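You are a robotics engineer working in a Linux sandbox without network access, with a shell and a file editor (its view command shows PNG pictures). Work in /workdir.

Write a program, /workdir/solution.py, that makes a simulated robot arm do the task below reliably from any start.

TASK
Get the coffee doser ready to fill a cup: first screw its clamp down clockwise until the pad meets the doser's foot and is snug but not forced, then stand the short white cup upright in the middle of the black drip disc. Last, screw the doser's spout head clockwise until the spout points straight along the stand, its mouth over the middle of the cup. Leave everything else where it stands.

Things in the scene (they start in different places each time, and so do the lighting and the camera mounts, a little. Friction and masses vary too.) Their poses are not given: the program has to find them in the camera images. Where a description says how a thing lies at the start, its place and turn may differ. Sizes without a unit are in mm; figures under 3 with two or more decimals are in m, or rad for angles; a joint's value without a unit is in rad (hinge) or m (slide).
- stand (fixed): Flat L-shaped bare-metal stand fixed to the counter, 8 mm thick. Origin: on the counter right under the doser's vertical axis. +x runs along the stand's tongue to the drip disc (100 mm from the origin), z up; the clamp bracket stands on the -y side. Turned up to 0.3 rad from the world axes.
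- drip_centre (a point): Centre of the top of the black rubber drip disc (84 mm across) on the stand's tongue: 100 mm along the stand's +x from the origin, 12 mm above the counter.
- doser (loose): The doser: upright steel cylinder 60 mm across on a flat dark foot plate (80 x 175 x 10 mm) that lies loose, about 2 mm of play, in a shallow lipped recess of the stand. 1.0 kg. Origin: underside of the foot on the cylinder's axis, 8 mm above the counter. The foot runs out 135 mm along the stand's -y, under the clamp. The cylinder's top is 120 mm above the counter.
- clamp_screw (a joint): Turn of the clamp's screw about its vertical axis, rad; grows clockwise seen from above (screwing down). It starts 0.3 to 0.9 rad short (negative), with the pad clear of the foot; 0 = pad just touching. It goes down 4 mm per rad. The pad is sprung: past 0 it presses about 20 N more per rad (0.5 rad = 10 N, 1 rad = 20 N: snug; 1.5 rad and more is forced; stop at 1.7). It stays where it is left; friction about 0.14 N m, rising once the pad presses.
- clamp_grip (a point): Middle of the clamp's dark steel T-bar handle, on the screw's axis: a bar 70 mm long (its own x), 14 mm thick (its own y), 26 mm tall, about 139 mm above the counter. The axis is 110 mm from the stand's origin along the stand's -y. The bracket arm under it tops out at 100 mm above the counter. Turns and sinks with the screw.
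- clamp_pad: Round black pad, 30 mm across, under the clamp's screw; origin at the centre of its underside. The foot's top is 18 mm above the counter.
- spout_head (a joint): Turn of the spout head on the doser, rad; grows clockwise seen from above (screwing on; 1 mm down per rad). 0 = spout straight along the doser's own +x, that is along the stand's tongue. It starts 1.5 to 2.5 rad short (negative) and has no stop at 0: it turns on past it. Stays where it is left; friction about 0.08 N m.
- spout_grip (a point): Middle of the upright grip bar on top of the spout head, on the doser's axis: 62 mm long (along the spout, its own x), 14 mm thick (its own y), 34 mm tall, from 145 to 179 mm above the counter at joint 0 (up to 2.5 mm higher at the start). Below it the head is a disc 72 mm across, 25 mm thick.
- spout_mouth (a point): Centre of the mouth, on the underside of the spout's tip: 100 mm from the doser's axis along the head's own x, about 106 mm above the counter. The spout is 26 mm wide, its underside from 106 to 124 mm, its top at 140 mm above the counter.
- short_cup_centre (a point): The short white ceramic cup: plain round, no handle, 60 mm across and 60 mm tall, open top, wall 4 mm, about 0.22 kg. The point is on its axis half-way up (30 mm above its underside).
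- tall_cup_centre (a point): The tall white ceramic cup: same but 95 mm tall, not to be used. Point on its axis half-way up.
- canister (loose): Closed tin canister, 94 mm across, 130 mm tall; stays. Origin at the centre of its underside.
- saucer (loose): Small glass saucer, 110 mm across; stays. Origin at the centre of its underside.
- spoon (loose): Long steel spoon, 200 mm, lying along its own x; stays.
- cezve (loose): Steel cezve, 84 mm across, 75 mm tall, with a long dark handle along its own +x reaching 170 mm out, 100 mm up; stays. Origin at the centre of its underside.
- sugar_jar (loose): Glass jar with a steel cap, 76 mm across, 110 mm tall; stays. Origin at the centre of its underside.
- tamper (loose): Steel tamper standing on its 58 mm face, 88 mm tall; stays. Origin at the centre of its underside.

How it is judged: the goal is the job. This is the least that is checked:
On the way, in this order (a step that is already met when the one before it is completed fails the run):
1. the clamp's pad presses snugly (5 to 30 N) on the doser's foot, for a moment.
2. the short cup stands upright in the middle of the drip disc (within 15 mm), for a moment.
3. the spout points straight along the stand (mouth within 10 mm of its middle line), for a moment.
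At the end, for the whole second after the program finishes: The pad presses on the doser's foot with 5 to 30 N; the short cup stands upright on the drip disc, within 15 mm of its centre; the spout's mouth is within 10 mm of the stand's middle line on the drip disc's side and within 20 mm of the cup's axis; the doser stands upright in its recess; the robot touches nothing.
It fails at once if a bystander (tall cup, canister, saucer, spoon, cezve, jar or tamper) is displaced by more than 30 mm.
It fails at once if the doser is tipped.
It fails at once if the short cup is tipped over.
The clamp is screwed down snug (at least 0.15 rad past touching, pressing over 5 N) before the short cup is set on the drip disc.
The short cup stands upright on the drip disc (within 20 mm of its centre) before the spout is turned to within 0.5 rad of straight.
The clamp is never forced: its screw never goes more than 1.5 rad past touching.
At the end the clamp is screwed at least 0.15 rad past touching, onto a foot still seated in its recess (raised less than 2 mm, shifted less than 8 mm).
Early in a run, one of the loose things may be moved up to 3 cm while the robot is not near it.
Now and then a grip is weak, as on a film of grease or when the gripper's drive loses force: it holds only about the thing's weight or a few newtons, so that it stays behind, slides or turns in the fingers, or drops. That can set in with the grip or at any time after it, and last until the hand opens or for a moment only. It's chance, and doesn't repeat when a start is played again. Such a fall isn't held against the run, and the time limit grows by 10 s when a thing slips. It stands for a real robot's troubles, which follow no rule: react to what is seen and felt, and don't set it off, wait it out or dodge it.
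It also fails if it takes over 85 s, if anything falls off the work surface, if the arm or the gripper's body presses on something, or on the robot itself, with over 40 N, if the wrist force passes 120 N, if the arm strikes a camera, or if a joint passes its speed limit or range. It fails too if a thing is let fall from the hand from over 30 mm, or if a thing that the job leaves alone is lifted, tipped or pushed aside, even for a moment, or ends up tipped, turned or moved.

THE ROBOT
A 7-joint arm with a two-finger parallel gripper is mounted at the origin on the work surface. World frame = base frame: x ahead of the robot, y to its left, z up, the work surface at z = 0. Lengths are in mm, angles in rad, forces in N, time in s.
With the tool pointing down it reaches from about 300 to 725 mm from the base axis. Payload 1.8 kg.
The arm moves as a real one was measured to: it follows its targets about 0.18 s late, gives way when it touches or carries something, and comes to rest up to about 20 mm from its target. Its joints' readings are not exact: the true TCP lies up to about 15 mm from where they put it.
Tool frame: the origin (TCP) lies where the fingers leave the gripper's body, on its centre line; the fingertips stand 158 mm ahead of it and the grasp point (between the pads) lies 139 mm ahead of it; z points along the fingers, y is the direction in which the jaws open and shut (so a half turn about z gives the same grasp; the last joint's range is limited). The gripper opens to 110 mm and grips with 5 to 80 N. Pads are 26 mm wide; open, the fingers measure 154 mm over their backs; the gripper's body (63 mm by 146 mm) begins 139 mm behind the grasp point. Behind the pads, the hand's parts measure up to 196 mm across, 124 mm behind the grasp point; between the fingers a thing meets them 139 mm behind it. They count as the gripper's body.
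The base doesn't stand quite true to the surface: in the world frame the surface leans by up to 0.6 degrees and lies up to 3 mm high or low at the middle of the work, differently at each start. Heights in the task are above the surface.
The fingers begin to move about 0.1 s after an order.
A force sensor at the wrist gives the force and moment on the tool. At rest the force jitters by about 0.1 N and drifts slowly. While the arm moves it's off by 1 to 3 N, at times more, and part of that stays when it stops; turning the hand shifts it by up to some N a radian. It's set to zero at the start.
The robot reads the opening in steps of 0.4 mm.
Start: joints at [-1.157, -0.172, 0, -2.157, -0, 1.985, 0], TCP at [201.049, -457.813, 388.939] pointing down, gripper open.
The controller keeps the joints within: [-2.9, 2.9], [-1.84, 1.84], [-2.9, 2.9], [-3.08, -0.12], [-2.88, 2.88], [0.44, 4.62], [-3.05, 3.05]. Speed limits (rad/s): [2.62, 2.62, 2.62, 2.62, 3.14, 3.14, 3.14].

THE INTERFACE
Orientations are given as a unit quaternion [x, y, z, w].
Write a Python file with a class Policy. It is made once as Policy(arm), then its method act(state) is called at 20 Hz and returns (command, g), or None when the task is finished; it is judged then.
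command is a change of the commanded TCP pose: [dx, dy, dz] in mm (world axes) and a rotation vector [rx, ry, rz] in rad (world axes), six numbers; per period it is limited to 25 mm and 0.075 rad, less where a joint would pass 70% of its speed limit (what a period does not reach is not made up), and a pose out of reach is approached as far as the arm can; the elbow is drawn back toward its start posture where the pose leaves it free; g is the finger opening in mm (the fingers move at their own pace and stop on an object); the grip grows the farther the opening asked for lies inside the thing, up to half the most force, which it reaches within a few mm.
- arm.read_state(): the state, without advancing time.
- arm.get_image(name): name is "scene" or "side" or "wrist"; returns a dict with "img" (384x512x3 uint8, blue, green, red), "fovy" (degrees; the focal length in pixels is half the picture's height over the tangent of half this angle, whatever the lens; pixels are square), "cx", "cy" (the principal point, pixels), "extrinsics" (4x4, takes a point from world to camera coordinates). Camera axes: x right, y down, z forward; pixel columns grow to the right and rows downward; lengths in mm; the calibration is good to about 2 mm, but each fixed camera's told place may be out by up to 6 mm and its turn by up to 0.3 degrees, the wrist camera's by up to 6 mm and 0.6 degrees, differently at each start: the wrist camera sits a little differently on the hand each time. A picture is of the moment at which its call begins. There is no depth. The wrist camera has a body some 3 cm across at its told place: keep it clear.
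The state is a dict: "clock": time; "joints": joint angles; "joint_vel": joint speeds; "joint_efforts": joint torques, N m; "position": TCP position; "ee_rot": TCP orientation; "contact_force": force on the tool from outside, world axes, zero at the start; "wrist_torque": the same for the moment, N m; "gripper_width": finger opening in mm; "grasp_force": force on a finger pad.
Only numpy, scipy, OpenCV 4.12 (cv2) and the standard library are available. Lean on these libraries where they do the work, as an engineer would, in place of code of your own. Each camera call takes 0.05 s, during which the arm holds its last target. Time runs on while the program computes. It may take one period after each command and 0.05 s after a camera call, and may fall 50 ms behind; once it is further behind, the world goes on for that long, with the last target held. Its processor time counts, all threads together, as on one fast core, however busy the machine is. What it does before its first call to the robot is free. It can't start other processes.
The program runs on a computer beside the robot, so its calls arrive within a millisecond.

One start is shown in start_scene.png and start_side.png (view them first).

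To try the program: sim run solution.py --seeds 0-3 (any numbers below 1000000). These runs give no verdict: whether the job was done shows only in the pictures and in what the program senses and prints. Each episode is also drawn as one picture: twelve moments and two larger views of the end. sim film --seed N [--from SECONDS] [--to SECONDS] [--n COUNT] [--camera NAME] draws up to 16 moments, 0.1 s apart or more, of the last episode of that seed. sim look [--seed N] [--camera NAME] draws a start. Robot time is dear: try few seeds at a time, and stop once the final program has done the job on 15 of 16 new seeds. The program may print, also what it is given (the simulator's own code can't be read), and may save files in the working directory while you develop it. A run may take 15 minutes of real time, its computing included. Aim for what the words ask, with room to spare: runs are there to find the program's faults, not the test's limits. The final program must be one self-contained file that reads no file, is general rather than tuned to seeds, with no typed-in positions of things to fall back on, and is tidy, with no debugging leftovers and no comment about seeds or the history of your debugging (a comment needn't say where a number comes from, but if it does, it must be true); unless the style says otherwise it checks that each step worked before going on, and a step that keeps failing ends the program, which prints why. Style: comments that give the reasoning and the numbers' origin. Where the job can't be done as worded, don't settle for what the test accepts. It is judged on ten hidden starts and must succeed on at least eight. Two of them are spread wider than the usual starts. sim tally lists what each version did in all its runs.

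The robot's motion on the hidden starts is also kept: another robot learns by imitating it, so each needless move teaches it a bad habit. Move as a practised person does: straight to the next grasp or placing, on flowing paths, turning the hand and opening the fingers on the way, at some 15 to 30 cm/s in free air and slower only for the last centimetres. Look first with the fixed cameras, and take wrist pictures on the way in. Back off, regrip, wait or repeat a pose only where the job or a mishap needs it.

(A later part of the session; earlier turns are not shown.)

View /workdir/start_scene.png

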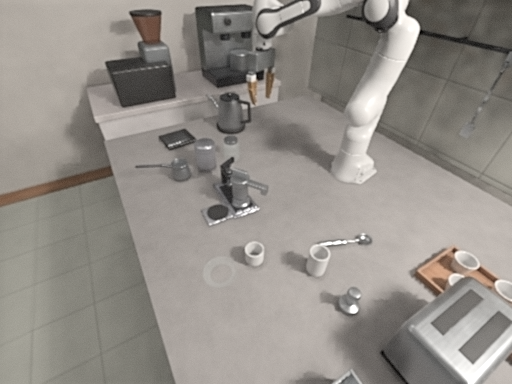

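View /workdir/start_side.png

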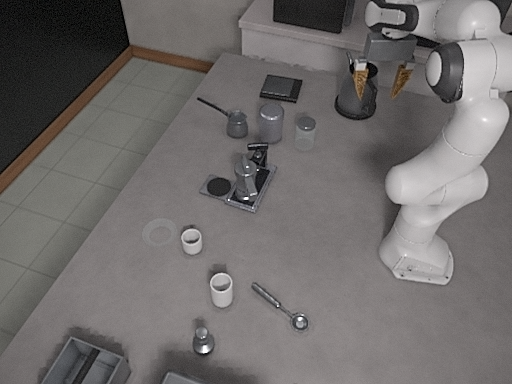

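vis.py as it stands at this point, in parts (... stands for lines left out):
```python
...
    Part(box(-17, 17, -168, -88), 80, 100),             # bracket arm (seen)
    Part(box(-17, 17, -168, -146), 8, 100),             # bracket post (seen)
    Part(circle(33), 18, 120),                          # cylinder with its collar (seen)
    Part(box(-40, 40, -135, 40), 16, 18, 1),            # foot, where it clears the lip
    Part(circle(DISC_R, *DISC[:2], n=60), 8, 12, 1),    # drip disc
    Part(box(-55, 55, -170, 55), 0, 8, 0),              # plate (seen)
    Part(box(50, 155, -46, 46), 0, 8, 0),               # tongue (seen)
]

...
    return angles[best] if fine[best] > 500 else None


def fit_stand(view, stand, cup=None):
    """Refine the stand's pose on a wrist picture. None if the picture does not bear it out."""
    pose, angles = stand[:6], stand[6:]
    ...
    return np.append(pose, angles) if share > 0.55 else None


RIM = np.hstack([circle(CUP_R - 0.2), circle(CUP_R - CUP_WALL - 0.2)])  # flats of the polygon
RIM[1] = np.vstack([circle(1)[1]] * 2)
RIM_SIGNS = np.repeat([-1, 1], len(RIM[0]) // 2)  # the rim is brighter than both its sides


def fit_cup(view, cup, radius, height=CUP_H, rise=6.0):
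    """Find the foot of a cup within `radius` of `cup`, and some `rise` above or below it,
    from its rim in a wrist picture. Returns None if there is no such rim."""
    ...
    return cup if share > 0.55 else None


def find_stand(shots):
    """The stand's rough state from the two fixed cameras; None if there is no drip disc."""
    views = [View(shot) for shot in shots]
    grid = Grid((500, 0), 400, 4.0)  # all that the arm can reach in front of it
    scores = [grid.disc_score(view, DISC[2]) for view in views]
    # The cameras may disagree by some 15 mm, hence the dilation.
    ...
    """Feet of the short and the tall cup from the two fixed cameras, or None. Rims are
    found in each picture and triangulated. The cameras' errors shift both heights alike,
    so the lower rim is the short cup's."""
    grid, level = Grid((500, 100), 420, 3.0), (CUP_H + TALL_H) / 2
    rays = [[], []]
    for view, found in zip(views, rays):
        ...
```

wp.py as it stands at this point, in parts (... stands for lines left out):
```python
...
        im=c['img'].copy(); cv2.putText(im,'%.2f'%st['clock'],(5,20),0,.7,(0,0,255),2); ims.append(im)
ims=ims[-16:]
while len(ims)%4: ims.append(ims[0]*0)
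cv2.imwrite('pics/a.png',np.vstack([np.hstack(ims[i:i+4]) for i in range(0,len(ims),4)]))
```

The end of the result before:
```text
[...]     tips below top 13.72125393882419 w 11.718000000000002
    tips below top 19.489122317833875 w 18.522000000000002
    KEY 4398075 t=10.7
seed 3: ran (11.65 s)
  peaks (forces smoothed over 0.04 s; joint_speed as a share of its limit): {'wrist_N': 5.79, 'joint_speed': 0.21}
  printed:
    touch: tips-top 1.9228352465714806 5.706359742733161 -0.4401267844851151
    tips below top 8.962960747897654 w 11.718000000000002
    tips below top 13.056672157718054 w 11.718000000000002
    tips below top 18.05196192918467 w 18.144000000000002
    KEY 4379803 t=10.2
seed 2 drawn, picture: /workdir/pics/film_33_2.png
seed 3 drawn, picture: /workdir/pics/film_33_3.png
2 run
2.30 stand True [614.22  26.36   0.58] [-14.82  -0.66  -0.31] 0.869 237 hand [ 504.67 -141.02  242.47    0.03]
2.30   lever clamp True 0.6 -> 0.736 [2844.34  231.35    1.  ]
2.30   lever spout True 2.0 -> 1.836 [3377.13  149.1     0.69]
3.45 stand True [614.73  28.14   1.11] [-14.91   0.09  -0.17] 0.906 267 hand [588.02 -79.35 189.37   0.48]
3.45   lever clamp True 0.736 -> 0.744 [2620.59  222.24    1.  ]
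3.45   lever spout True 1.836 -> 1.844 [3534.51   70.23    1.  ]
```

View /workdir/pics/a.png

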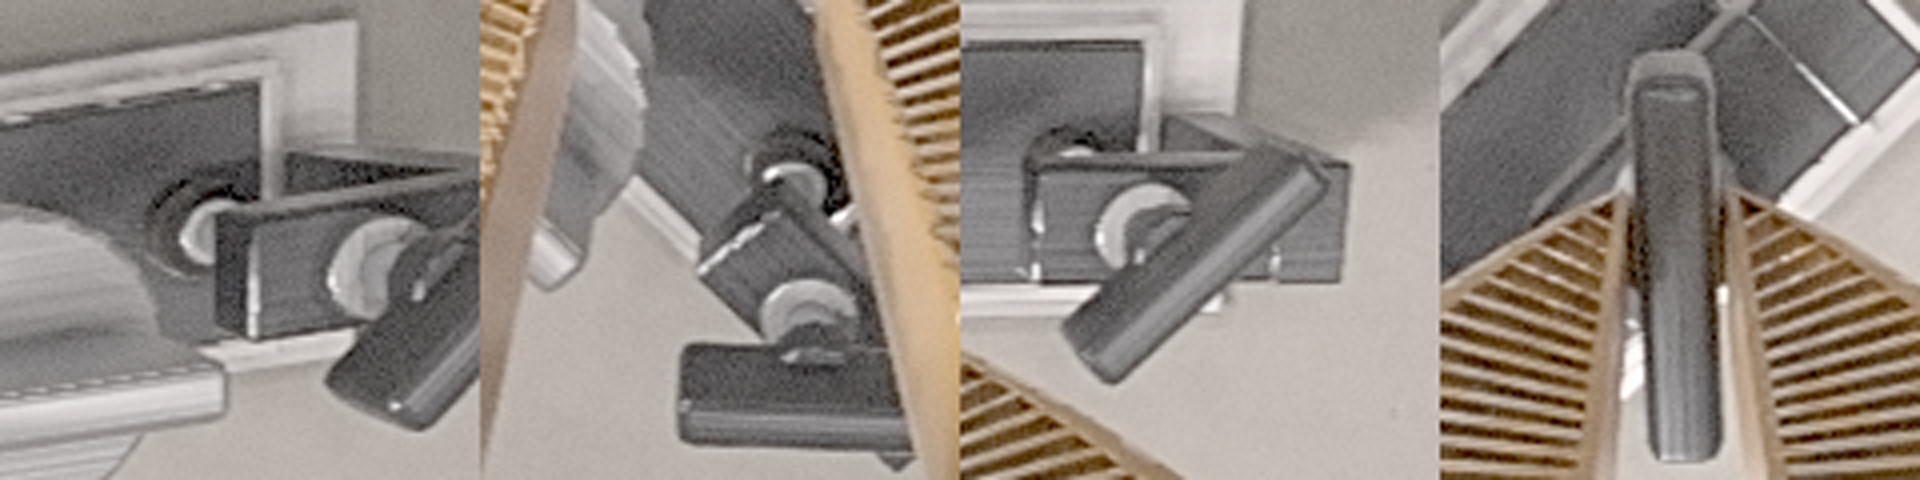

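```bash
cd /workdir; cat > res.py <<'E'
from t1 import *
import collections
R=collections.defaultdict(list); rad=[]
def views():
    for s in (0,1,12):
        d=load(f'e{s}'); st=find_stand([d['fixed']['scene'],d['fixed']['side']]); m=mount_error(d['fixed']['wrist'],d['log'][0][0])
        for k,(tag,sa,c) in enumerate(d['pics'][3:8]):
            v=View(c,Rotation.from_quat(sa['ee_rot']).apply(m),True)
            if k==0: disc=on_stand(st,DISC); g=Grid(disc,90,2.); xy,sc=g.peak(g.disc_score(v,12),g.distance(disc)<40); st[:2]+=xy-disc[:2]
            st=fit_stand(v,st)
            if k==0: st[SPOUT]=lever_angle(v,st,SPOUT,1.1,2.9); st[BAR]=lever_angle(v,st,BAR,0,1.2)
            yield s,v,st
    for s in (2,3):
        d=load(f'p{s}'); st=d['stand']
        for n,sa,c in [p for p in d['pics'] if p[0]=='wrist'][1:3]:
            v=View(c,Rotation.from_quat(sa['ee_rot']).apply(d['mount']),True); st=fit_stand(v,st); yield s,v,st
Z=[]
for s,v,st in views():
    Z.append(st[2])
    p,n,sg=stand_edges(st,v); W=on_stand(st,p); t,o,w=v.nearest_edges(W,n,sg,2.5)
    uv=v.project(W); sc=((v.project(W+n)-uv)*o).sum(1); r=((t-uv)*o).sum(1)/sc
    nl=n@turn_z(st[3])
    for a,b,c,e,ww in zip(p,nl,sg,r,w):
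        if ww<.3: continue
        if a[2]>100:k='head'
        elif c and a[2]<13:k='disc'
        else: k=('foot' if c else 'tongue' if (a[0]>55.1) else 'plate')+str(b[:2].round()+0)
        R[k].append(e)
for k in sorted(R): print(k,len(R[k]),'%.2f %.2f'%(np.median(R[k]),np.std(R[k])))
print(np.array(Z))
E
python3 res.py
```

```text
disc 1080 -0.03 0.57
foot[ 0. -1.] 83 1.12 0.59
foot[-1.  0.] 313 0.79 0.73
foot[0. 1.] 64 1.11 1.13
foot[1. 0.] 593 1.44 0.78
head 508 -0.22 1.28
plate[ 0. -1.] 136 0.40 0.42
plate[-1.  0.] 419 -0.18 0.61
plate[0. 1.] 131 -0.20 0.54
plate[1. 0.] 718 -0.36 0.88
tongue[ 0. -1.] 315 -1.09 0.66
tongue[0. 1.] 217 -1.06 0.82
tongue[1. 0.] 249 -0.07 0.42
[ 1.69  1.54  1.73 -0.42  3.77  0.9   1.14  1.23 -0.11  4.19  3.57  3.89  4.41  0.72  7.1   0.6   1.14 -2.28 -0.45]
```

```bash
cd /workdir; sed -i 's/Part(box(-40, 40, -135, 40), 16, 18, 1),            # foot, where it clears the lip/Part(box(-41.3, 41.3, -136.3, 41.3), 15, 18, 1),    # foot and the dark gap round it (seen)/; s/box(50, 155, -46, 46)/box(50, 155, -45, 45)/' vis.py; python3 res.py;  sed -i 's/41.3), 15, 18/41.3), 14, 14/' vis.py; python3 res.py
```

```text
disc 1081 -0.05 0.57
foot[ 0. -1.] 87 0.03 0.54
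foot[-1.  0.] 311 -0.14 0.79
foot[0. 1.] 68 0.24 1.07
foot[1. 0.] 594 0.30 0.62
head 528 -0.25 1.16
plate[ 0. -1.] 137 0.65 0.59
plate[-1.  0.] 417 0.01 0.61
plate[0. 1.] 135 -0.19 0.53
plate[1. 0.] 716 -0.31 0.76
tongue[ 0. -1.] 280 -0.07 0.69
tongue[0. 1.] 192 -0.09 0.75
tongue[1. 0.] 249 -0.07 0.41
[ 1.2   1.03  0.86  1.57  3.18  0.06 -0.46  0.1  -0.47  3.09  3.38  3.47  3.44  2.66  6.6  -0.22 -0.11 -4.81 -1.21]
disc 1080 -0.11 0.59
foot[ 0. -1.] 88 0.29 0.66
foot[-1.  0.] 309 0.32 0.72
foot[0. 1.] 70 0.61 0.85
foot[1. 0.] 595 0.29 0.63
head 528 -0.35 1.17
plate[ 0. -1.] 136 0.33 0.55
plate[-1.  0.] 415 -0.17 0.66
plate[0. 1.] 132 -0.28 0.54
plate[1. 0.] 719 -0.26 0.77
tongue[ 0. -1.] 281 -0.16 0.67
tongue[0. 1.] 192 -0.09 0.74
tongue[1. 0.] 249 -0.07 0.39
[ 1.94  1.71  1.82  3.12  3.95  0.31  0.55  0.83 -0.29  3.81  3.64  3.99  3.79  3.65  6.74  0.21  1.35 -4.16  0.11]
```

```bash
cd /workdir; python3 - <<'E'
s=open('vis.py').read()
s=s.replace("""RIM = np.hstack([circle(CUP_R - 0.2), circle(CUP_R - CUP_WALL - 0.2)])  # flats of the polygon
RIM[1] = np.vstack([circle(1)[1]] * 2)
RIM_SIGNS = np.repeat([-1, 1], len(RIM[0]) // 2)  # the rim is brighter than both its sides
""","""RIM, RIM_NORMALS = np.hstack([circle(CUP_R), circle(CUP_R - CUP_WALL)])
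RIM_SIGNS = np.repeat([-1, 1], len(RIM) // 2)  # the rim is brighter than both its sides
""")
a=s.index('def fit_cup'); b=s.index('def find_stand')
s=s[:a]+'''def fit_cup(view, around, radius, height=CUP_H):
    """The foot of a cup within `radius` of `around`, from its rim in a wrist picture; None
    if there is no rim at about that height. The rim's apparent size gives the height."""
    grid = Grid(around, radius + CUP_R + 12, 1.5)
    xy, _ = grid.peak(grid.rim_score(view, around[2] + height), grid.distance(around) <= radius)
    cup = prior = np.append(xy, around[2])
    for reach in (4, 3, 2):
        keep = view.sees(view.project(RIM + cup + [0, 0, height]))
        if keep.mean() < 0.4:
            return None
        rim = RIM[keep] + [0, 0, height]
        cup, share = fit_edges(view, lambda foot: rim + foot, RIM_NORMALS[keep], RIM_SIGNS[keep],
                               cup, prior, np.array([10, 10, 6]), reach)
    DBG.update(share=share, n=keep.sum())
    return cup if share > 0.5 and abs(cup[2] - around[2]) < 15 else None


'''+s[b:]
a=s.index('def fit_stand'); b=s.index('RIM, RIM_NORMALS')
s=s[:a]+'''def fit_stand(view, stand, known, cup=None):
    """Refine the stand's pose on a wrist picture; None if the picture does not bear it out.
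    Once it is `known`, only the joints' errors move it, by a few mm from pose to pose, and
    a part view is enough."""
    pose, angles = stand[:6], stand[6:]
    prior = np.append(pose[:4], [0, 0])  # base, joints and mount each lean well under a degree
    slack = np.array([4, 4, 1.5, 0.008, 0.006, 0.006] if known else [15, 15, 10, 0.08, 0.012, 0.012])
    for reach in (6, 3, 2) if known else (9, 5, 3, 2):
        points, normals, signs = stand_edges(np.append(pose, angles), view, cup)
        if len(points) < (50 if known else 150):
            return None
        pose, share = fit_edges(view, lambda p: on_stand(p, points), normals, signs,
                                pose, prior, slack, reach)
    DBG.update(share=share, n=len(points))
    return np.append(pose, angles) if share > 0.55 else None


'''+s[b:]
s=s.replace("Grid((500, 100), 420, 3.0)","Grid((500, 150), 441, 3.0)")
open('vis.py','w').write(s)

s=open('mot.py').read()
s=s.replace('SPEED, SLOW, SPIN = 310.0,','SPEED, SLOW, SPIN = 290.0,')
s=s.replace('''def plan_reach(plan, now, goal, opening, things, floor):''','''def plan_reach(plan, now, goal, openings, things, ceiling):''')
s=s.replace('''as much
    as the two ends themselves leave. `floor` is the height at which all things are cleared."""
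    start = plan.goal
    room = np.minimum(18, finger_gaps(np.array([start, goal]), opening, things).min(0) - 1.5)
''','''as much
    as the two ends themselves leave, at each of the `openings` the fingers have on the way.
    At the height `ceiling` all things are cleared."""
    def gaps(poses):
        return np.hstack([finger_gaps(poses, opening, things) for opening in openings])

    start = plan.goal
    room = np.minimum(18, gaps(np.array([start, goal])).min(0) - 1.5)
''').replace('goal[2]), floor, 3)','goal[2]), ceiling, 3)').replace('(finger_gaps(trial.at(np.linspace(0, trial.end, 50)), opening, things) - room)','(gaps(trial.at(np.linspace(0, trial.end, 50))) - room)')
a=s.index('# ========================================= Task')
s=s[:a]+'''# ========================================= Task =========================================

SNUG = 0.85           # rad past touching: 17 N, within the 10 to 20 N that the task calls snug
BAR_OPENING, CUP_OPENING = 44.0, 86.0   # 15 and 13 mm to spare on either side
CUP_GRASP = 39.0      # pads above the cup's centre of mass, fingertips 20 mm off the counter
CARRY_LIFT = 30.0     # over the stand's lips, under the spout, and only a short way to drop
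HOVER = 20.0          # height of the fingertips over a thing when the slow stretch begins
TRIES = 4
LEVER = {BAR: T_BAR, SPOUT: SPOUT_GRIP}
NAME = {BAR: "clamp", SPOUT: "spout"}
# How far the fingertips reach down a bar. The T-bar has a hub, thicker than itself, from
# some 16 mm below its top (felt with the fingers); the spout's bar is 34 mm tall.
DEPTH = {BAR: 12.0, SPOUT: 23.0}
START_RANGE = {BAR: (0.0, 1.25), SPOUT: (1.1, 2.9)}  # the task's ranges, with room round them


class Failure(Exception):
    """A step that cannot be completed."""


class Policy:
    """The job is written as generators; each `yield` is one control period."""

    def __init__(self, arm):
        self.arm = arm
        self.job = self.run()
        self.servo = self.plan = self.state = None
        self.now, self.width, self.force = 0.0, 0.0, np.zeros(3)
        self.opening = 110.0
        self.let_go_top = -np.inf        # top of the thing last let go of
        self.mount = np.zeros(3)
        self.stand = self.cup = self.tall = None
        self.clutter = []
        self.seen = set()                # what the wrist camera has measured so far
        self.fixed_disc = None           # the drip disc as the fixed cameras place it

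    def act(self, state):
        if self.servo is None:
            self.servo = Servo(state)
            self.plan = Plan(self.servo.pose)
        self.sense(state)
        try:
            next(self.job)
        except StopIteration:
            return None
        except Failure as why:
            print("Stopping:", why)
            return None
        self.sense(self.arm.read_state())  # pictures and thinking take time
        return self.servo.command(self.plan.at(self.now)), self.opening

    def run(self):
        self.survey()
        # 0.25 rad either way still presses with 12 to 22 N; 0.05 rad is 5 mm at the mouth.
        yield from self.turn_lever(BAR, -SNUG, tolerance=0.25)
        yield from self.move_cup()
        yield from self.turn_lever(SPOUT, 0.0, tolerance=0.05)
        self.steer(self.plan.goal + UP * (DEPTH[SPOUT] + 30))
        yield from self.until(self.plan.end + LAG)
        print("Done: clamp snug, cup on the drip disc, spout over the cup.")

    # ---- Senses ----

    def sense(self, state):
        self.state, self.now = state, state["clock"]
        self.width, self.force = state["gripper_width"], state["contact_force"]
        self.servo.sense(state)

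    def wrist_view(self):
        self.sense(self.arm.read_state())
        return View(self.arm.get_image("wrist"), self.servo.hand @ self.mount, wrist=True)

    def fixed_views(self):
        return [View(self.arm.get_image(name)) for name in ("scene", "side")]

    def survey(self):
        self.mount = mount_error(self.arm.get_image("wrist"), self.state)
        for _ in range(TRIES):
            self.stand = find_stand(self.fixed_views())
            if self.stand is not None:
                self.fixed_disc = self.disc
                self.sense(self.arm.read_state())
                return
        raise Failure("the fixed cameras do not show the drip disc")

    def survey_cups(self):
        """Find the cups and their neighbours only now, as things may be moved early on.
        The drip disc, seen by all cameras, carries them into the arm's frame."""
        for _ in range(TRIES):
            views = self.fixed_views()
            cups = find_cups(views)
            yield
            if cups is not None:
                shift = self.disc - self.fixed_disc
                self.cup, self.tall = (cup + shift for cup in cups)
                stand = on_stand(self.stand, np.array([[0, 0, 0], [0, 50, 0], DISC, CLAMP])) - shift
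                self.clutter = [xy + shift[:2] for xy in find_clutter(views, cups[0], [*cups, *stand])]
                return
        raise Failure("the fixed cameras do not show both cups")

    def see_stand(self, view):
        guess, known = self.stand.copy(), "stand" in self.seen
        if not known:  # the fixed cameras and the joints may be 30 mm apart: find the disc first
            grid = Grid(self.disc, 95, 2.0)
            xy, _ = grid.peak(grid.disc_score(view, self.disc[2]), grid.distance(self.disc) < 45)
            guess[:2] += xy - self.disc[:2]
        fitted = fit_stand(view, guess, known, self.cup)
        if fitted is not None:
            self.stand = fitted
            self.seen.add("stand")
        return fitted is not None

    def see_lever(self, view, joint, low, high):
        angle = lever_angle(view, self.stand, joint, low, high)
        if angle is not None:
            self.stand[joint] = angle
            self.seen.add(joint)
        return angle is not None

    def see_cup(self, view, radius, drops=(0,)):
        """Look for the short cup near its last place, at each depth in `drops` below it."""
        for drop in drops:
            cup = fit_cup(view, self.cup - [0, 0, drop], radius)
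            if cup is not None:
                self.cup = cup
                return True
        return False

    @property
    def disc(self):
        return on_stand(self.stand, DISC)

    def things(self, with_cup=True):
        """All that the hand must keep clear of, as upright cylinders for finger_gaps."""
        z = self.stand[2]
        rows = [[*self.stand[:2], 36, z, z + 148],                                          # doser
                [*on_stand(self.stand, np.array([0, -135, 0]))[:2], 36, z, z + 102]]  # bracket
        for part, radius, spots in ((T_BAR, 8, (-28, -14, 0, 14, 28)),
                                    (SPOUT_GRIP, 8, (-24, -12, 0, 12, 24)),
                                    (SPOUT_ARM, 15, (48, 66, 84, 101))):
            chain = np.outer(spots, turn_z(self.stand[part.joint])[:, 0]) + part.axis
            rows += [[x, y, radius, z + 106, z + part.top + 3] for x, y, _ in on_stand(self.stand, chain)]
        rows += [[*xy, 22, z, z + 90] for xy in self.clutter]  # taken for the tamper's handle
        if self.tall is not None:
            rows.append([*self.tall[:2], CUP_R, z, z + TALL_H])
        if self.cup is not None and with_cup:
            rows.append([*self.cup[:2], CUP_R, self.cup[2], self.cup[2] + CUP_H])
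        return np.array(rows)

    def over_stand(self, point):
        """Would a cup set down at `point` stand, even partly, on the plate or the tongue?"""
        x, y, _ = (point[:3] - self.stand[:3]) @ turn_z(self.stand[YAW])
        margin = CUP_R + 8
        return (abs(x) < 55 + margin and -170 - margin < y < 55 + margin
                or 0 < x < 155 + margin and abs(y) < 45 + margin)

    # ---- Moves ----

    def until(self, time):
        while self.now < time:
            yield

    def steer(self, goal, speed=SPEED):
        """Bend the running plan so that it ends at `goal`."""
        delta = goal - self.plan.goal
        self.plan.add(self.now, delta, stroke_time(delta, speed))

    def halt(self):
        """Drop the plan. Stopping half-way between the hand and its aim brakes it."""
        self.plan = Plan((self.servo.aim + self.servo.pose) / 2)

    def set_fingers(self, opening):
        """Order an opening; wait until the fingers are there or have stopped on a thing."""
        self.opening, began, before = opening, self.now, np.inf
        while self.now < began + 1.0 and abs(self.width - opening) > 6:
            if self.now > began + 0.17 and abs(self.width - before) < 1:  # they start 0.1 s late
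                break
            before = self.width
            yield

    def approach(self, grasp, depth, opening, look, what):
        """Bring the open fingers round a thing. `grasp()` is the pose wanted, as now known,
        and `depth` how far the tips then are below the thing's top. `look()` takes a wrist
        picture, updates that knowledge and says whether it could."""
        above = UP * (depth + HOVER)
        for _ in range(TRIES):
            self.plan = Plan(self.servo.aim)
            ceiling = self.stand[2] + SPOUT_GRIP.top + 25 + TIP_BELOW
            plan_reach(self.plan, self.now, grasp() + above, (self.opening, opening), self.things(), ceiling)
            arrival, sure = self.plan.end, False
            next_look = max(arrival - 1.0, self.now + 0.4)
            while True:
                if self.servo.pose[2] - TIP_BELOW > self.let_go_top:
                    self.opening = opening
                near = np.linalg.norm((self.plan.goal - self.servo.pose)[:2]) < 140
                if self.now >= next_look and (near or self.now > arrival):
                    next_look = self.now + 0.4
                    if look():
                        sure = True
                        self.steer(grasp() + above)
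                # Flow on into the slow stretch if the hand will be lined up by then.
                to_go = self.plan.goal - self.plan.at(self.now + 0.2)
                lined_up = (np.linalg.norm(to_go[:2]) < 4 and abs(to_go[3]) < 0.1
                            and np.linalg.norm(self.servo.error[:2]) < 8)
                if sure and lined_up and self.now > arrival - 0.35:
                    break
                if self.now > arrival + 3:
                    raise Failure(f"the {what} is out of reach" if sure else f"cannot see the {what}")
                yield
            self.opening = opening
            # Turning and braking shift the force reading by up to some 5 N.
            if not (yield from self.descend(grasp, SLOW, limit=9.0, look=look)):
                return
            print(f"A finger met something on the way to the {what}; going in again.")
        raise Failure(f"the fingers cannot get round the {what}")

    def descend(self, goal, speed, limit, look=None):
        """The slow last stretch to `goal()`, with one more `look` from close by. It ends
        early, and returns True, if the hand is pushed up by over `limit` newtons."""
        self.steer(goal(), speed)
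        last_look, before = self.now + 0.2, self.force[2]
        while self.now < self.plan.end + LAG + 0.4:
            if self.force[2] - before > limit:
                self.plan = Plan(np.r_[self.plan.goal[:2], self.servo.pose[2], self.plan.goal[3]])
                return True
            if look and self.now >= last_look:
                last_look = np.inf
                if look():
                    self.steer(goal())
            miss = self.servo.pose - self.plan.goal
            if self.now > self.plan.end and miss[2] < 3.5 and np.linalg.norm(miss[:2]) < 4:
                break
            yield
        return False

    # ---- The clamp and the spout ----

    def lever_pose(self, joint, angle, flip):
        """The hand on the lever's axis, jaws across its bar, for the lever at `angle`."""
        height = LEVER[joint].top + PITCH[joint] * angle - DEPTH[joint] + TIP_BELOW
        return np.append(on_stand(self.stand, LEVER[joint].axis + [0, 0, height]),
                         self.stand[YAW] + angle + flip)

    def turn_lever(self, joint, target, tolerance):
        """Grip the T-bar or the spout's bar and turn it clockwise to `target`."""
        # Of the two grasps half a turn apart, the first has the camera over the spout. The
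        # other is for when the last joint (bearing less yaw, at most 3.05) would run out.
        x, y = self.lever_pose(joint, 0, 0)[:2]
        last_joint = np.arctan2(y, x) - self.stand[YAW] - np.array([self.stand[joint], target])
        spare = {flip: 3.05 - abs(last_joint - flip).max() for flip in (0.0, -np.pi)}
        flip = 0.0 if spare[0.0] > 0.2 else max(spare, key=spare.get)

        def grasp():
            return self.lever_pose(joint, self.stand[joint], flip)

        def look():
            view = self.wrist_view()
            if not self.see_stand(view):
                return False
            if joint == BAR:  # the cup's path has to allow for the spout
                self.see_lever(view, SPOUT, *START_RANGE[SPOUT])
            self.see_lever(view, joint, *START_RANGE[joint])
            return joint in self.seen

        yield from self.approach(grasp, DEPTH[joint], BAR_OPENING, look, NAME[joint])
        for _ in range(TRIES):
            # The lever's axis now guides the hand: correcting its place would only push on it.
            self.servo.free[:5] = 0
            yield from self.grip_and_turn(joint, target, flip)
            # The result is judged by eye while the fingers open; failing that, by the hand.
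            self.opening = BAR_OPENING
            yield
            view = self.wrist_view()
            self.see_stand(view)
            self.see_lever(view, joint, self.stand[joint] - 0.25, self.stand[joint] + 0.6)
            done = abs(self.stand[joint] - target) < tolerance
            yield
            if done and joint == BAR:
                yield from self.survey_cups()
            yield from self.set_fingers(BAR_OPENING)
            self.servo.free[:] = 1
            self.let_go_top = self.servo.pose[2] - TIP_BELOW + DEPTH[joint]
            if done:
                return
            print(f"The {NAME[joint]} is {self.stand[joint] - target:.2f} rad short; gripping it again.")
            self.steer(grasp())
            yield from self.until(self.plan.end + LAG)
        raise Failure(f"the {NAME[joint]} will not turn to its place")

    def grip_and_turn(self, joint, target, flip):
        yield from self.set_fingers(0.0)
        if not BAR_THICK - 5 < self.width < BAR_THICK + 10:  # the pads give by some 2 mm
            return
        # Squeezed flat, the bar lies along the pads, so the hand's yaw is the bar's. If the
        # grip goes weak, the bar stays behind and prises the fingers apart.
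        flat = self.width
        end_yaw = self.stand[YAW] + target + flip
        turn = end_yaw - self.plan.goal[3]
        self.steer(self.plan.goal + [0, 0, PITCH[joint] * turn, turn])  # sinking with the thread
        while self.now < self.plan.end + LAG + 1.0:
            if self.width > flat + 4:
                self.halt()
                break
            if self.now > self.plan.end and abs(self.servo.pose[3] - end_yaw) < (0.02 if joint == SPOUT else 0.08):
                break
            yield
        behind = max(self.width - flat - 2, 0) / (2 * PAD_HALF)
        self.stand[joint] = self.servo.pose[3] - self.stand[YAW] - flip + behind

    # ---- The cup ----

    def carry_plan(self, yaws):
        return plan_carry(self.cup, self.disc, yaws, self.stand[YAW], self.things(with_cup=False),
                          self.servo.pose[3], self.stand[YAW] + self.stand[SPOUT])

    def move_cup(self):
        def grasp():
            return np.append(self.cup + [0, 0, CUP_GRASP], yaw)

        def look():
            view = self.wrist_view()
            tall = fit_cup(view, self.tall, 35, TALL_H)
            if tall is not None:
                self.tall = tall
            return self.see_cup(view, 45) or self.see_cup(view, 100)

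        in_fingers = False
        for _ in range(TRIES):
            if in_fingers:
                yaw = self.plan.goal[3]
                yield from self.descend(grasp, SLOW, limit=9.0)
            else:
                yaw = self.carry_plan(self.stand[YAW] + np.linspace(-1.6, 1.6, 17))[0]
                yield
                yield from self.approach(grasp, CUP_H - CUP_GRASP + TIP_BELOW, CUP_OPENING, look, "short cup")
            yield from self.carry()
            self.servo.free[:] = 0
            yield from self.set_fingers(CUP_OPENING)
            self.servo.free[:] = 1
            self.let_go_top = self.cup[2] + CUP_H

            view = self.wrist_view()
            if not self.see_cup(view, 45, drops=(0, 12, -12)):
                # The hand may hide or shade the rim: look again from above it.
                self.steer(self.plan.goal + UP * 70)
                yield from self.until(self.plan.end + LAG)
                view = self.wrist_view()
                if not self.see_cup(view, 110, drops=(0, 12, -12)):
                    raise Failure("the short cup is not standing where it was let go")
            self.see_stand(view)
            off = np.linalg.norm((self.cup - self.disc)[:2])
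            if off < 8:  # about half of what is allowed
                return
            print(f"The cup stands {off:.0f} mm from the middle of the disc; gripping it again.")
            in_fingers = np.linalg.norm(self.cup[:2] - self.servo.pose[:2]) < 12
        raise Failure("the short cup will not stay in the fingers")

    def carry(self):
        """Grip the cup and set it down on the disc, or on the way there if it slips."""
        self.servo.free[:2] = 0
        closing = self.set_fingers(2 * CUP_R - 15)
        yield next(closing, None)
        _, end_yaw, bow, length = self.carry_plan([self.plan.goal[3]])
        yield from closing
        self.servo.free[:] = 1
        if abs(self.width - 2 * CUP_R) > 7:
            return

        def in_hand():
            return (self.cup - self.servo.pose[:3]) @ turn_z(self.servo.pose[3])

        def over_disc(height):
            return np.append(self.disc + [0, 0, height] - turn_z(end_yaw) @ held, end_yaw)

        held = in_hand() * [1, 0, 1]  # the jaws have centred it between them
        gripped, counter, high = held[2], self.cup[2], CARRY_LIFT - DISC[2]
        across = over_disc(high) - self.plan.goal
        self.plan.add(self.now, UP * across[2], 0.45)
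        self.plan.add(self.now + 0.3, across * (1 - UP),
                      max(stroke_time(across), stroke_time(UP * length, 260)), bow)
        arrival, next_look, slipped = self.plan.end, self.now + 0.55, False
        while self.now < arrival - 0.2:
            # A failing drive is felt at once; a greasy grip shows only in the pictures.
            gone, weak = self.width < 2 * CUP_R - 9, self.state["grasp_force"] < 10
            self.cup = self.servo.pose[:3] + turn_z(self.servo.pose[3]) @ held
            if self.now >= next_look:
                view, next_look = self.wrist_view(), self.now + 0.3
                if self.see_cup(view, 20, drops=(0, 14, 28)):
                    held = in_hand()
                if 50 < np.linalg.norm((self.cup - self.disc)[:2]) < 180:
                    self.see_stand(view)
                self.steer(over_disc(high))
            if gone or weak or held[2] < gripped - 7:
                if not slipped:
                    print("The cup is slipping.")
                slipped = True
                # On the stand's edge it would not stand, so from there it is taken on.
                if gone or not self.over_stand(self.servo.aim):
                    self.halt()
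                    if not gone:
                        down = self.plan.goal - UP * (self.plan.goal[2] - counter + gripped)
                        yield from self.descend(lambda: down, SLOW, limit=5.0)
                        self.cup[:2] = (self.servo.pose[:3] + turn_z(self.servo.pose[3]) @ held)[:2]
                    self.cup[2] = counter
                    return
            yield
        # Aim a little into the disc, to be sure of touching; the force stops the hand.
        yield from self.descend(lambda: over_disc(-1.5), 45.0, limit=5.0)
        self.cup = np.append((self.servo.pose[:3] + turn_z(self.servo.pose[3]) @ held)[:2], self.disc[2])
'''
open('mot.py','w').write(s)
s=open('vis.py').read()
s=s.replace('def find_stand(shots):','def find_stand(views):').replace("    views = [View(shot) for shot in shots]\n","")
open('vis.py','w').write(s)
E
cat > summ.py <<'E'
import sys; from u import *
exec(open('vis.py').read())
np.set_printoptions(precision=1,suppress=True,linewidth=220)
o=[]
for s in sys.argv[1:]:
    d=load('r'+s); L=d['log']; n,st,c=d['pics'][-1]
    v=View(c,Rotation.from_quat(st['ee_rot']).apply(d['mount']),True)
    S=d['stand']; f=fit_stand(v,S,True,on_stand(S,DISC)); S=S if f is None else f
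    cup=fit_cup(v,on_stand(S,DISC),25)
    b=lever_angle(v,S,BAR,-1.6,0); sp=lever_angle(v,S,SPOUT,-.5,.5)
    t=np.array([l['st']['clock'] for l in L]); P=np.array([l['pose'] for l in L]); V=np.linalg.norm(np.diff(P[:,:3],axis=0),axis=1)/np.diff(t)
    F=np.array([l['st']['contact_force'] for l in L]); w=np.array([l['st']['gripper_width'] for l in L]); gf=np.array([l['st']['grasp_force'] for l in L]); g=np.array([l['g'] for l in L])
    hold=[w[i] for i in range(1,len(L)) if gf[i]>0 and g[i]!=g[i-1] and g[i]>g[i-1]]
    q=np.array([l['st']['joints'] for l in L])
    print(s,'T %.1f'%t[-1],'bar',b and round(b,2),'spout',sp and round(sp,3),'cup',None if cup is None else cup-on_stand(S,DISC),'vmax %d'%V.max(),'Fz max %.0f'%F[:,2].max(),'w',np.array(hold),'emax',abs(np.array([l['err'][:3] for l in L])).max(0),'q7 %.2f %.2f'%(q[:,6].min(),q[:,6].max()),'cpu %d'%(1e3*max(l['cpu'] for l in L[1:])),'miss',[e.split(' [')[0][:22] for e in d['ev'] if 'False' in e])
    im=c['img'].copy(); cv2.putText(im,s,(5,20),0,.7,(0,0,255),2); o.append(im)
while len(o)%4:o.append(o[0]*0)
cv2.imwrite('pics/a.png',np.vstack([np.hstack(o[i:i+4]) for i in range(0,len(o),4)]))
E
sh mk.sh; sim run dev.py --seeds 1,5,10,15 | python3 ren.py r; python3 summ.py 1 5 10 15; python3 show.py r1;  python3 show.py r10
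```

View /workdir/pics/a.png

```text
seed 1: ran (20.75 s)
  peaks (forces smoothed over 0.04 s; joint_speed as a share of its limit): {'wrist_N': 11.56, 'joint_speed': 0.45}
  printed:
    Done: clamp snug, cup on the drip disc, spout over the cup.
    KEY 4111447 t=19.3
seed 5: ran (19.85 s)
  peaks (forces smoothed over 0.04 s; joint_speed as a share of its limit): {'wrist_N': 9.29, 'joint_speed': 0.44}
  printed:
    Done: clamp snug, cup on the drip disc, spout over the cup.
    KEY 4526322 t=18.4
seed 10: ran (23.75 s)
  peaks (forces smoothed over 0.04 s; joint_speed as a share of its limit): {'wrist_N': 10.32, 'joint_speed': 0.44}
  printed:
    The cup is slipping.
    The cup stands 387 mm from the middle of the disc; gripping it again.
    The cup is slipping.
    The cup stands 356 mm from the middle of the disc; gripping it again.
    Done: clamp snug, cup on the drip disc, spout over the cup.
    KEY 4476829 t=22.3
seed 15: ran (20.8 s)
  peaks (forces smoothed over 0.04 s; joint_speed as a share of its limit): {'wrist_N': 12.08, 'joint_speed': 0.44}
  printed:
    Done: clamp snug, cup on the drip disc, spout over the cup.
    KEY 4265307 t=19.4
seed 1 drawn, picture: /workdir/pics/film_37_1.png
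seed 5 drawn, picture: /workdir/pics/film_37_5.png
seed 10 drawn, picture: /workdir/pics/film_37_10.png
seed 15 drawn, picture: /workdir/pics/film_37_15.png
4 run
1 T 19.2 bar -0.81 spout 0.004 cup [-0.7  3.7  1.1] vmax 347 Fz max 10 w [11.7 57.1 12.1] emax [ 7.   5.8 12.2] q7 -2.54 0.63 cpu 96 miss ['5.80   lever clamp Fal']
5 T 18.4 bar -0.75 spout -0.004 cup [-4.9  0.1  2.3] vmax 389 Fz max 5 w [18.1 57.1 11.7] emax [ 8.5  7.9 12.7] q7 -1.12 1.67 cpu 100 miss ['13.70   lever spout Fa']
10 T 22.2 bar -0.82 spout 0.004 cup [-1.3  1.8  3.4] vmax 343 Fz max 4 w [11.7 58.2 56.3 56.3 11.7] emax [7.6 8.6 8.4] q7 -1.31 0.84 cpu 105 miss ['5.05   lever clamp Fal', '9.80 stand False', '12.70 stand False', '17.50   lever spout Fa']
15 T 19.3 bar -0.82 spout 0.004 cup [-5.   0.8  3.5] vmax 360 Fz max 7 w [11.7 57.5 11.7] emax [ 8.1  6.2 10.4] q7 -1.33 1.86 cpu 127 miss ['1.75   lever spout Fal', '4.85   lever clamp Fal', '7.40 cup False', '7.40 cup False', '14.55   lever spout Fa']
2.65 stand True [580.66 109.17  -0.84] [15.15 -0.81  0.  ] 0.936 203 hand [512.37 -84.84 242.93   0.39]
2.65   lever spout True 2.0 -> 2.468 [2258.17  163.87    0.95]
2.65   lever clamp True 0.6 -> 0.56 [2156.26  110.45    1.  ]
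3.05 stand True [582.16 108.9   -0.67] [15.1  -0.16 -0.01] 0.892 241 hand [568.72 -28.45 246.76   0.66]
3.05   lever spout True 2.468 -> 2.476 [3231.62  253.19    1.  ]
3.05   lever clamp True 0.56 -> 0.568 [1499.14   85.43    1.  ]
3.35 stand True [582.41 109.12  -0.65] [15.08 -0.24  0.01] 0.902 265 hand [598.85 -10.81 228.92   0.78]
3.35   lever spout True 2.476 -> 2.476 [4505.84  150.82    1.  ]
3.35   lever clamp True 0.568 -> 0.568 [2244.61  123.21    1.  ]
5.80 stand True [582.77 111.52  -0.33] [15.17 -0.1  -0.02] 0.932 219 hand [608.18   7.86 154.01  -0.54]
5.80   lever clamp False -0.775 -> -0.775 [201.55  79.42   0.28]
6.05 carry (array([1.06, 0.36]), array([33.91, 36.75,  0.  ,  0.  ]), np.float64(32.46345226922968), np.float64(32.46345226922968), np.float64(34.002508424434296)) [583.76 225.84  -0.35] [602.04 336.6   -0.35] [array([520.76,  63.84])]
7.35 cup True [582.91 228.04  -1.07] 0.988 80 inhand [   4.45  125.18 -222.17] offdisc [-96.37  90.34 -12.72]
7.75 cup True [583.62 228.08  -0.08] 0.988 80 inhand [  31.38   50.27 -222.96] offdisc [-95.66  90.38 -11.73]
8.20 cup True [583.45 229.7    1.64] 0.962 80 inhand [   0.6     4.91 -154.2 ] offdisc [-95.84  92.   -10.02]
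9.15 carry (array([1.06, 0.36]), array([34.62, 36.07,  0.  ,  0.  ]), np.float64(35.68870100195393), np.float64(47.35826170180076), np.float64(34.002508424434296)) [583.45 229.7    1.64] [601.51 341.67  -0.8 ] [array([520.76,  63.84])]
10.00 cup True [590.68 231.47  19.64] 0.623 61 inhand [  1.65   0.21 -38.08] offdisc [-88.61  93.76   7.99]
10.00 stand True [585.49 113.31   0.27] [15.2  -0.06 -0.11] 0.882 76 hand [590.03 229.94  57.72   1.04]
10.30 cup True [624.   213.29  42.75] 0.767 60 inhand [  1.9    0.21 -37.26] offdisc [-57.96  73.75  30.32]
10.30 stand True [584.62 112.36   0.73] [15.27 -0.03 -0.06] 0.971 70 hand [622.88 211.74  80.02   0.83]
11.80 cup True [678.56 142.86  14.97] 0.878 74 inhand [ -0.78   3.49 -36.98] offdisc [-2.52  4.17  2.15]
11.80 stand True [582.11 113.1    1.07] [15.18 -0.05  0.01] 0.864 88 hand [680.51 139.85  51.94   0.36]
13.50 stand True [585.03 108.87   1.24] [15.11 -0.19 -0.05] 0.928 207 hand [622.88 124.67 222.33   1.71]
13.50   lever spout True 2.476 -> 2.468 [1455.86  135.52    0.73]
13.90 stand True [585.26 109.     1.44] [15.   -0.24  0.04] 0.902 173 hand [604.41 116.39 219.91   2.2 ]
13.90   lever spout True 2.468 -> 2.46 [1720.44  203.2     0.97]
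14.35 stand True [584.7  109.2    1.52] [14.88 -0.22 -0.09] 0.906 180 hand [589.02 108.99 222.14   2.61]
14.35   lever spout True 2.46 -> 2.476 [2144.17  203.74    1.  ]
18.30 stand True [584.49 111.21   1.78] [15.11 -0.18  0.05] 0.882 203 hand [581.82 112.93 175.25   0.27]
18.30   lever spout True 0.016 -> 0.006 [1685.26  349.76    0.67]
2.00 stand True [506.43   0.57   3.07] [-12.54  -0.54   0.17] 0.967 239 hand [ 397.74 -182.29  244.46   -0.05]
2.00   lever spout True 2.0 -> 1.54 [961.77  60.92   0.29]
2.00   lever clamp True 0.6 -> 0.648 [3475.17  343.36    1.  ]
2.50 stand True [507.34   1.03   2.63] [-12.54  -0.05  -0.02] 0.948 271 hand [ 468.9  -115.61  236.38    0.32]
2.50   lever spout True 1.54 -> 1.54 [4077.94  121.21    1.  ]
2.50   lever clamp True 0.648 -> 0.656 [2498.67  160.95    1.  ]
5.05 stand True [508.54   2.45   2.69] [-12.3   -0.    -0.03] 0.995 218 hand [ 482.61 -102.47  155.52   -1.02]
5.05   lever clamp False -0.78 -> -0.78 [192.27  50.8    0.3 ]
5.30 carry (array([ 0.79, -0.11]), array([162.52, 171.59,   0.  ,   0.  ]), np.float64(28.171353946492445), np.float64(28.171353946492445), np.float64(27.0691854137376)) [565.14 361.83   2.74] [550.27 276.04   2.74] [array([427.14, 499.83])]
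7.35 cup True [574.2  365.54   3.3 ] 1.0 80 inhand [  67.19  122.67 -222.81] offdisc [-32.03 384.4  -11.44]
7.90 cup True [573.93 365.94   4.91] 1.0 80 inhand [  21.85   12.49 -157.49] offdisc [-32.31 384.79  -9.83]
8.85 carry (array([ 0.79, -0.11]), array([166.45, 168.98,   0.  ,   0.  ]), np.float64(28.623764608772177), np.float64(28.623764608772177), np.float64(26.622205184926457)) [573.93 365.94   4.91] [557.72 280.84   4.06] [array([427.14, 499.83])]
9.80 cup True [573.74 366.48   6.55] 0.769 78 inhand [ -0.47   0.11 -36.26] offdisc [-32.5  385.34  -8.19]
9.80 stand False [508.54   2.45   2.69] [-12.3   -0.    -0.03] 0.769 78 hand [574.15 366.74  42.8    0.79]
10.15 carry (array([ 0.79, -0.11]), array([166.36, 169.26,   0.  ,   0.  ]), np.float64(28.896546314247004), np.float64(28.896546314247004), np.float64(27.12066401831376)) [573.74 366.48   6.55] [557.72 280.84   4.06] [array([427.14, 499.83])]
11.00 cup True [575.21 366.3   24.51] 0.655 58 inhand [ -1.58   0.3  -38.99] offdisc [-31.03 385.16   9.77]
11.30 cup True [586.13 359.86  40.03] 0.661 59 inhand [ -1.55   0.34 -38.85] offdisc [-20.11 378.71  25.29]
11.65 cup True [623.84 343.79  20.24] 0.508 63 inhand [ -4.59   0.15 -50.18] offdisc [ 17.61 362.65   5.5 ]
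12.70 cup True [638.23 335.94   7.29] 0.688 80 inhand [ -2.02   0.81 -38.5 ] offdisc [ 31.99 354.8   -7.45]
12.70 stand False [508.54   2.45   2.69] [-12.3   -0.    -0.03] 0.688 80 hand [640.37 336.35  45.8    0.57]
13.05 carry (array([ 0.58, -0.11]), array([49.8 , -4.49,  0.  ,  0.  ]), np.float64(64.07407294066672), np.float64(29.286565076671906), np.float64(28.553350458530133)) [638.23 335.94   7.29] [557.72 280.84   4.06] [array([427.14, 499.83])]
13.90 cup True [640.85 336.57  26.46] 0.714 56 inhand [ -2.76   0.33 -37.61] offdisc [ 34.61 355.42  11.72]
14.25 cup True [641.66 297.55  32.23] 0.746 59 inhand [ -1.97   0.49 -37.35] offdisc [ 35.43 316.41  17.49]
14.55 cup True [650.97 238.29  30.8 ] 0.817 60 inhand [ -2.48   0.38 -38.29] offdisc [ 44.73 257.15  16.06]
14.90 cup True [645.84 152.86  32.42] 0.852 61 inhand [ -2.66   0.43 -38.69] offdisc [ 39.6  171.72  17.68]
14.90 stand True [509.41   1.5    2.8 ] [-12.24   0.01  -0.  ] 0.873 55 hand [648.52 153.05  71.11   0.23]
15.25 cup True [632.79  72.69  33.19] 0.762 63 inhand [ -2.55   0.29 -38.39] offdisc [25.66 92.4  18.39]
15.25 stand True [508.83   2.71   2.93] [-12.12  -0.    -0.01] 0.967 61 hand [635.36  72.57  71.59   0.06]
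16.60 cup True [604.9  -14.97  17.28] 0.68 75 inhand [ -2.07   1.01 -37.23] offdisc [-1.69  3.33  2.33]
16.60 stand True [507.84   4.42   3.23] [-12.14  -0.01  -0.01] 1.0 87 hand [606.84 -16.22  54.51  -0.12]
17.50 stand True [508.94   2.19   3.45] [-12.4   -0.04  -0.02] 0.933 119 hand [593.6  -14.45 194.59   0.13]
17.50   lever spout False 1.54 -> 1.54 [38.83  0.    0.08]
17.90 stand True [509.42   2.37   3.19] [-12.63  -0.05  -0.1 ] 0.932 161 hand [562.32  -7.42 217.97   0.58]
17.90   lever spout True 1.54 -> 1.532 [1494.96   48.06    0.64]
18.35 stand True [509.46   2.24   2.38] [-12.7   -0.04   0.03] 0.978 185 hand [517.11  -1.13 224.61   1.12]
18.35   lever spout True 1.532 -> 1.54 [4629.07  139.82    1.  ]
21.30 stand True [510.72   3.6    2.77] [-12.49  -0.03  -0.03] 0.962 208 hand [507.29   4.63 175.2   -0.21]
21.30   lever spout True 0.017 -> 0.007 [2232.48  323.7     0.66]
```

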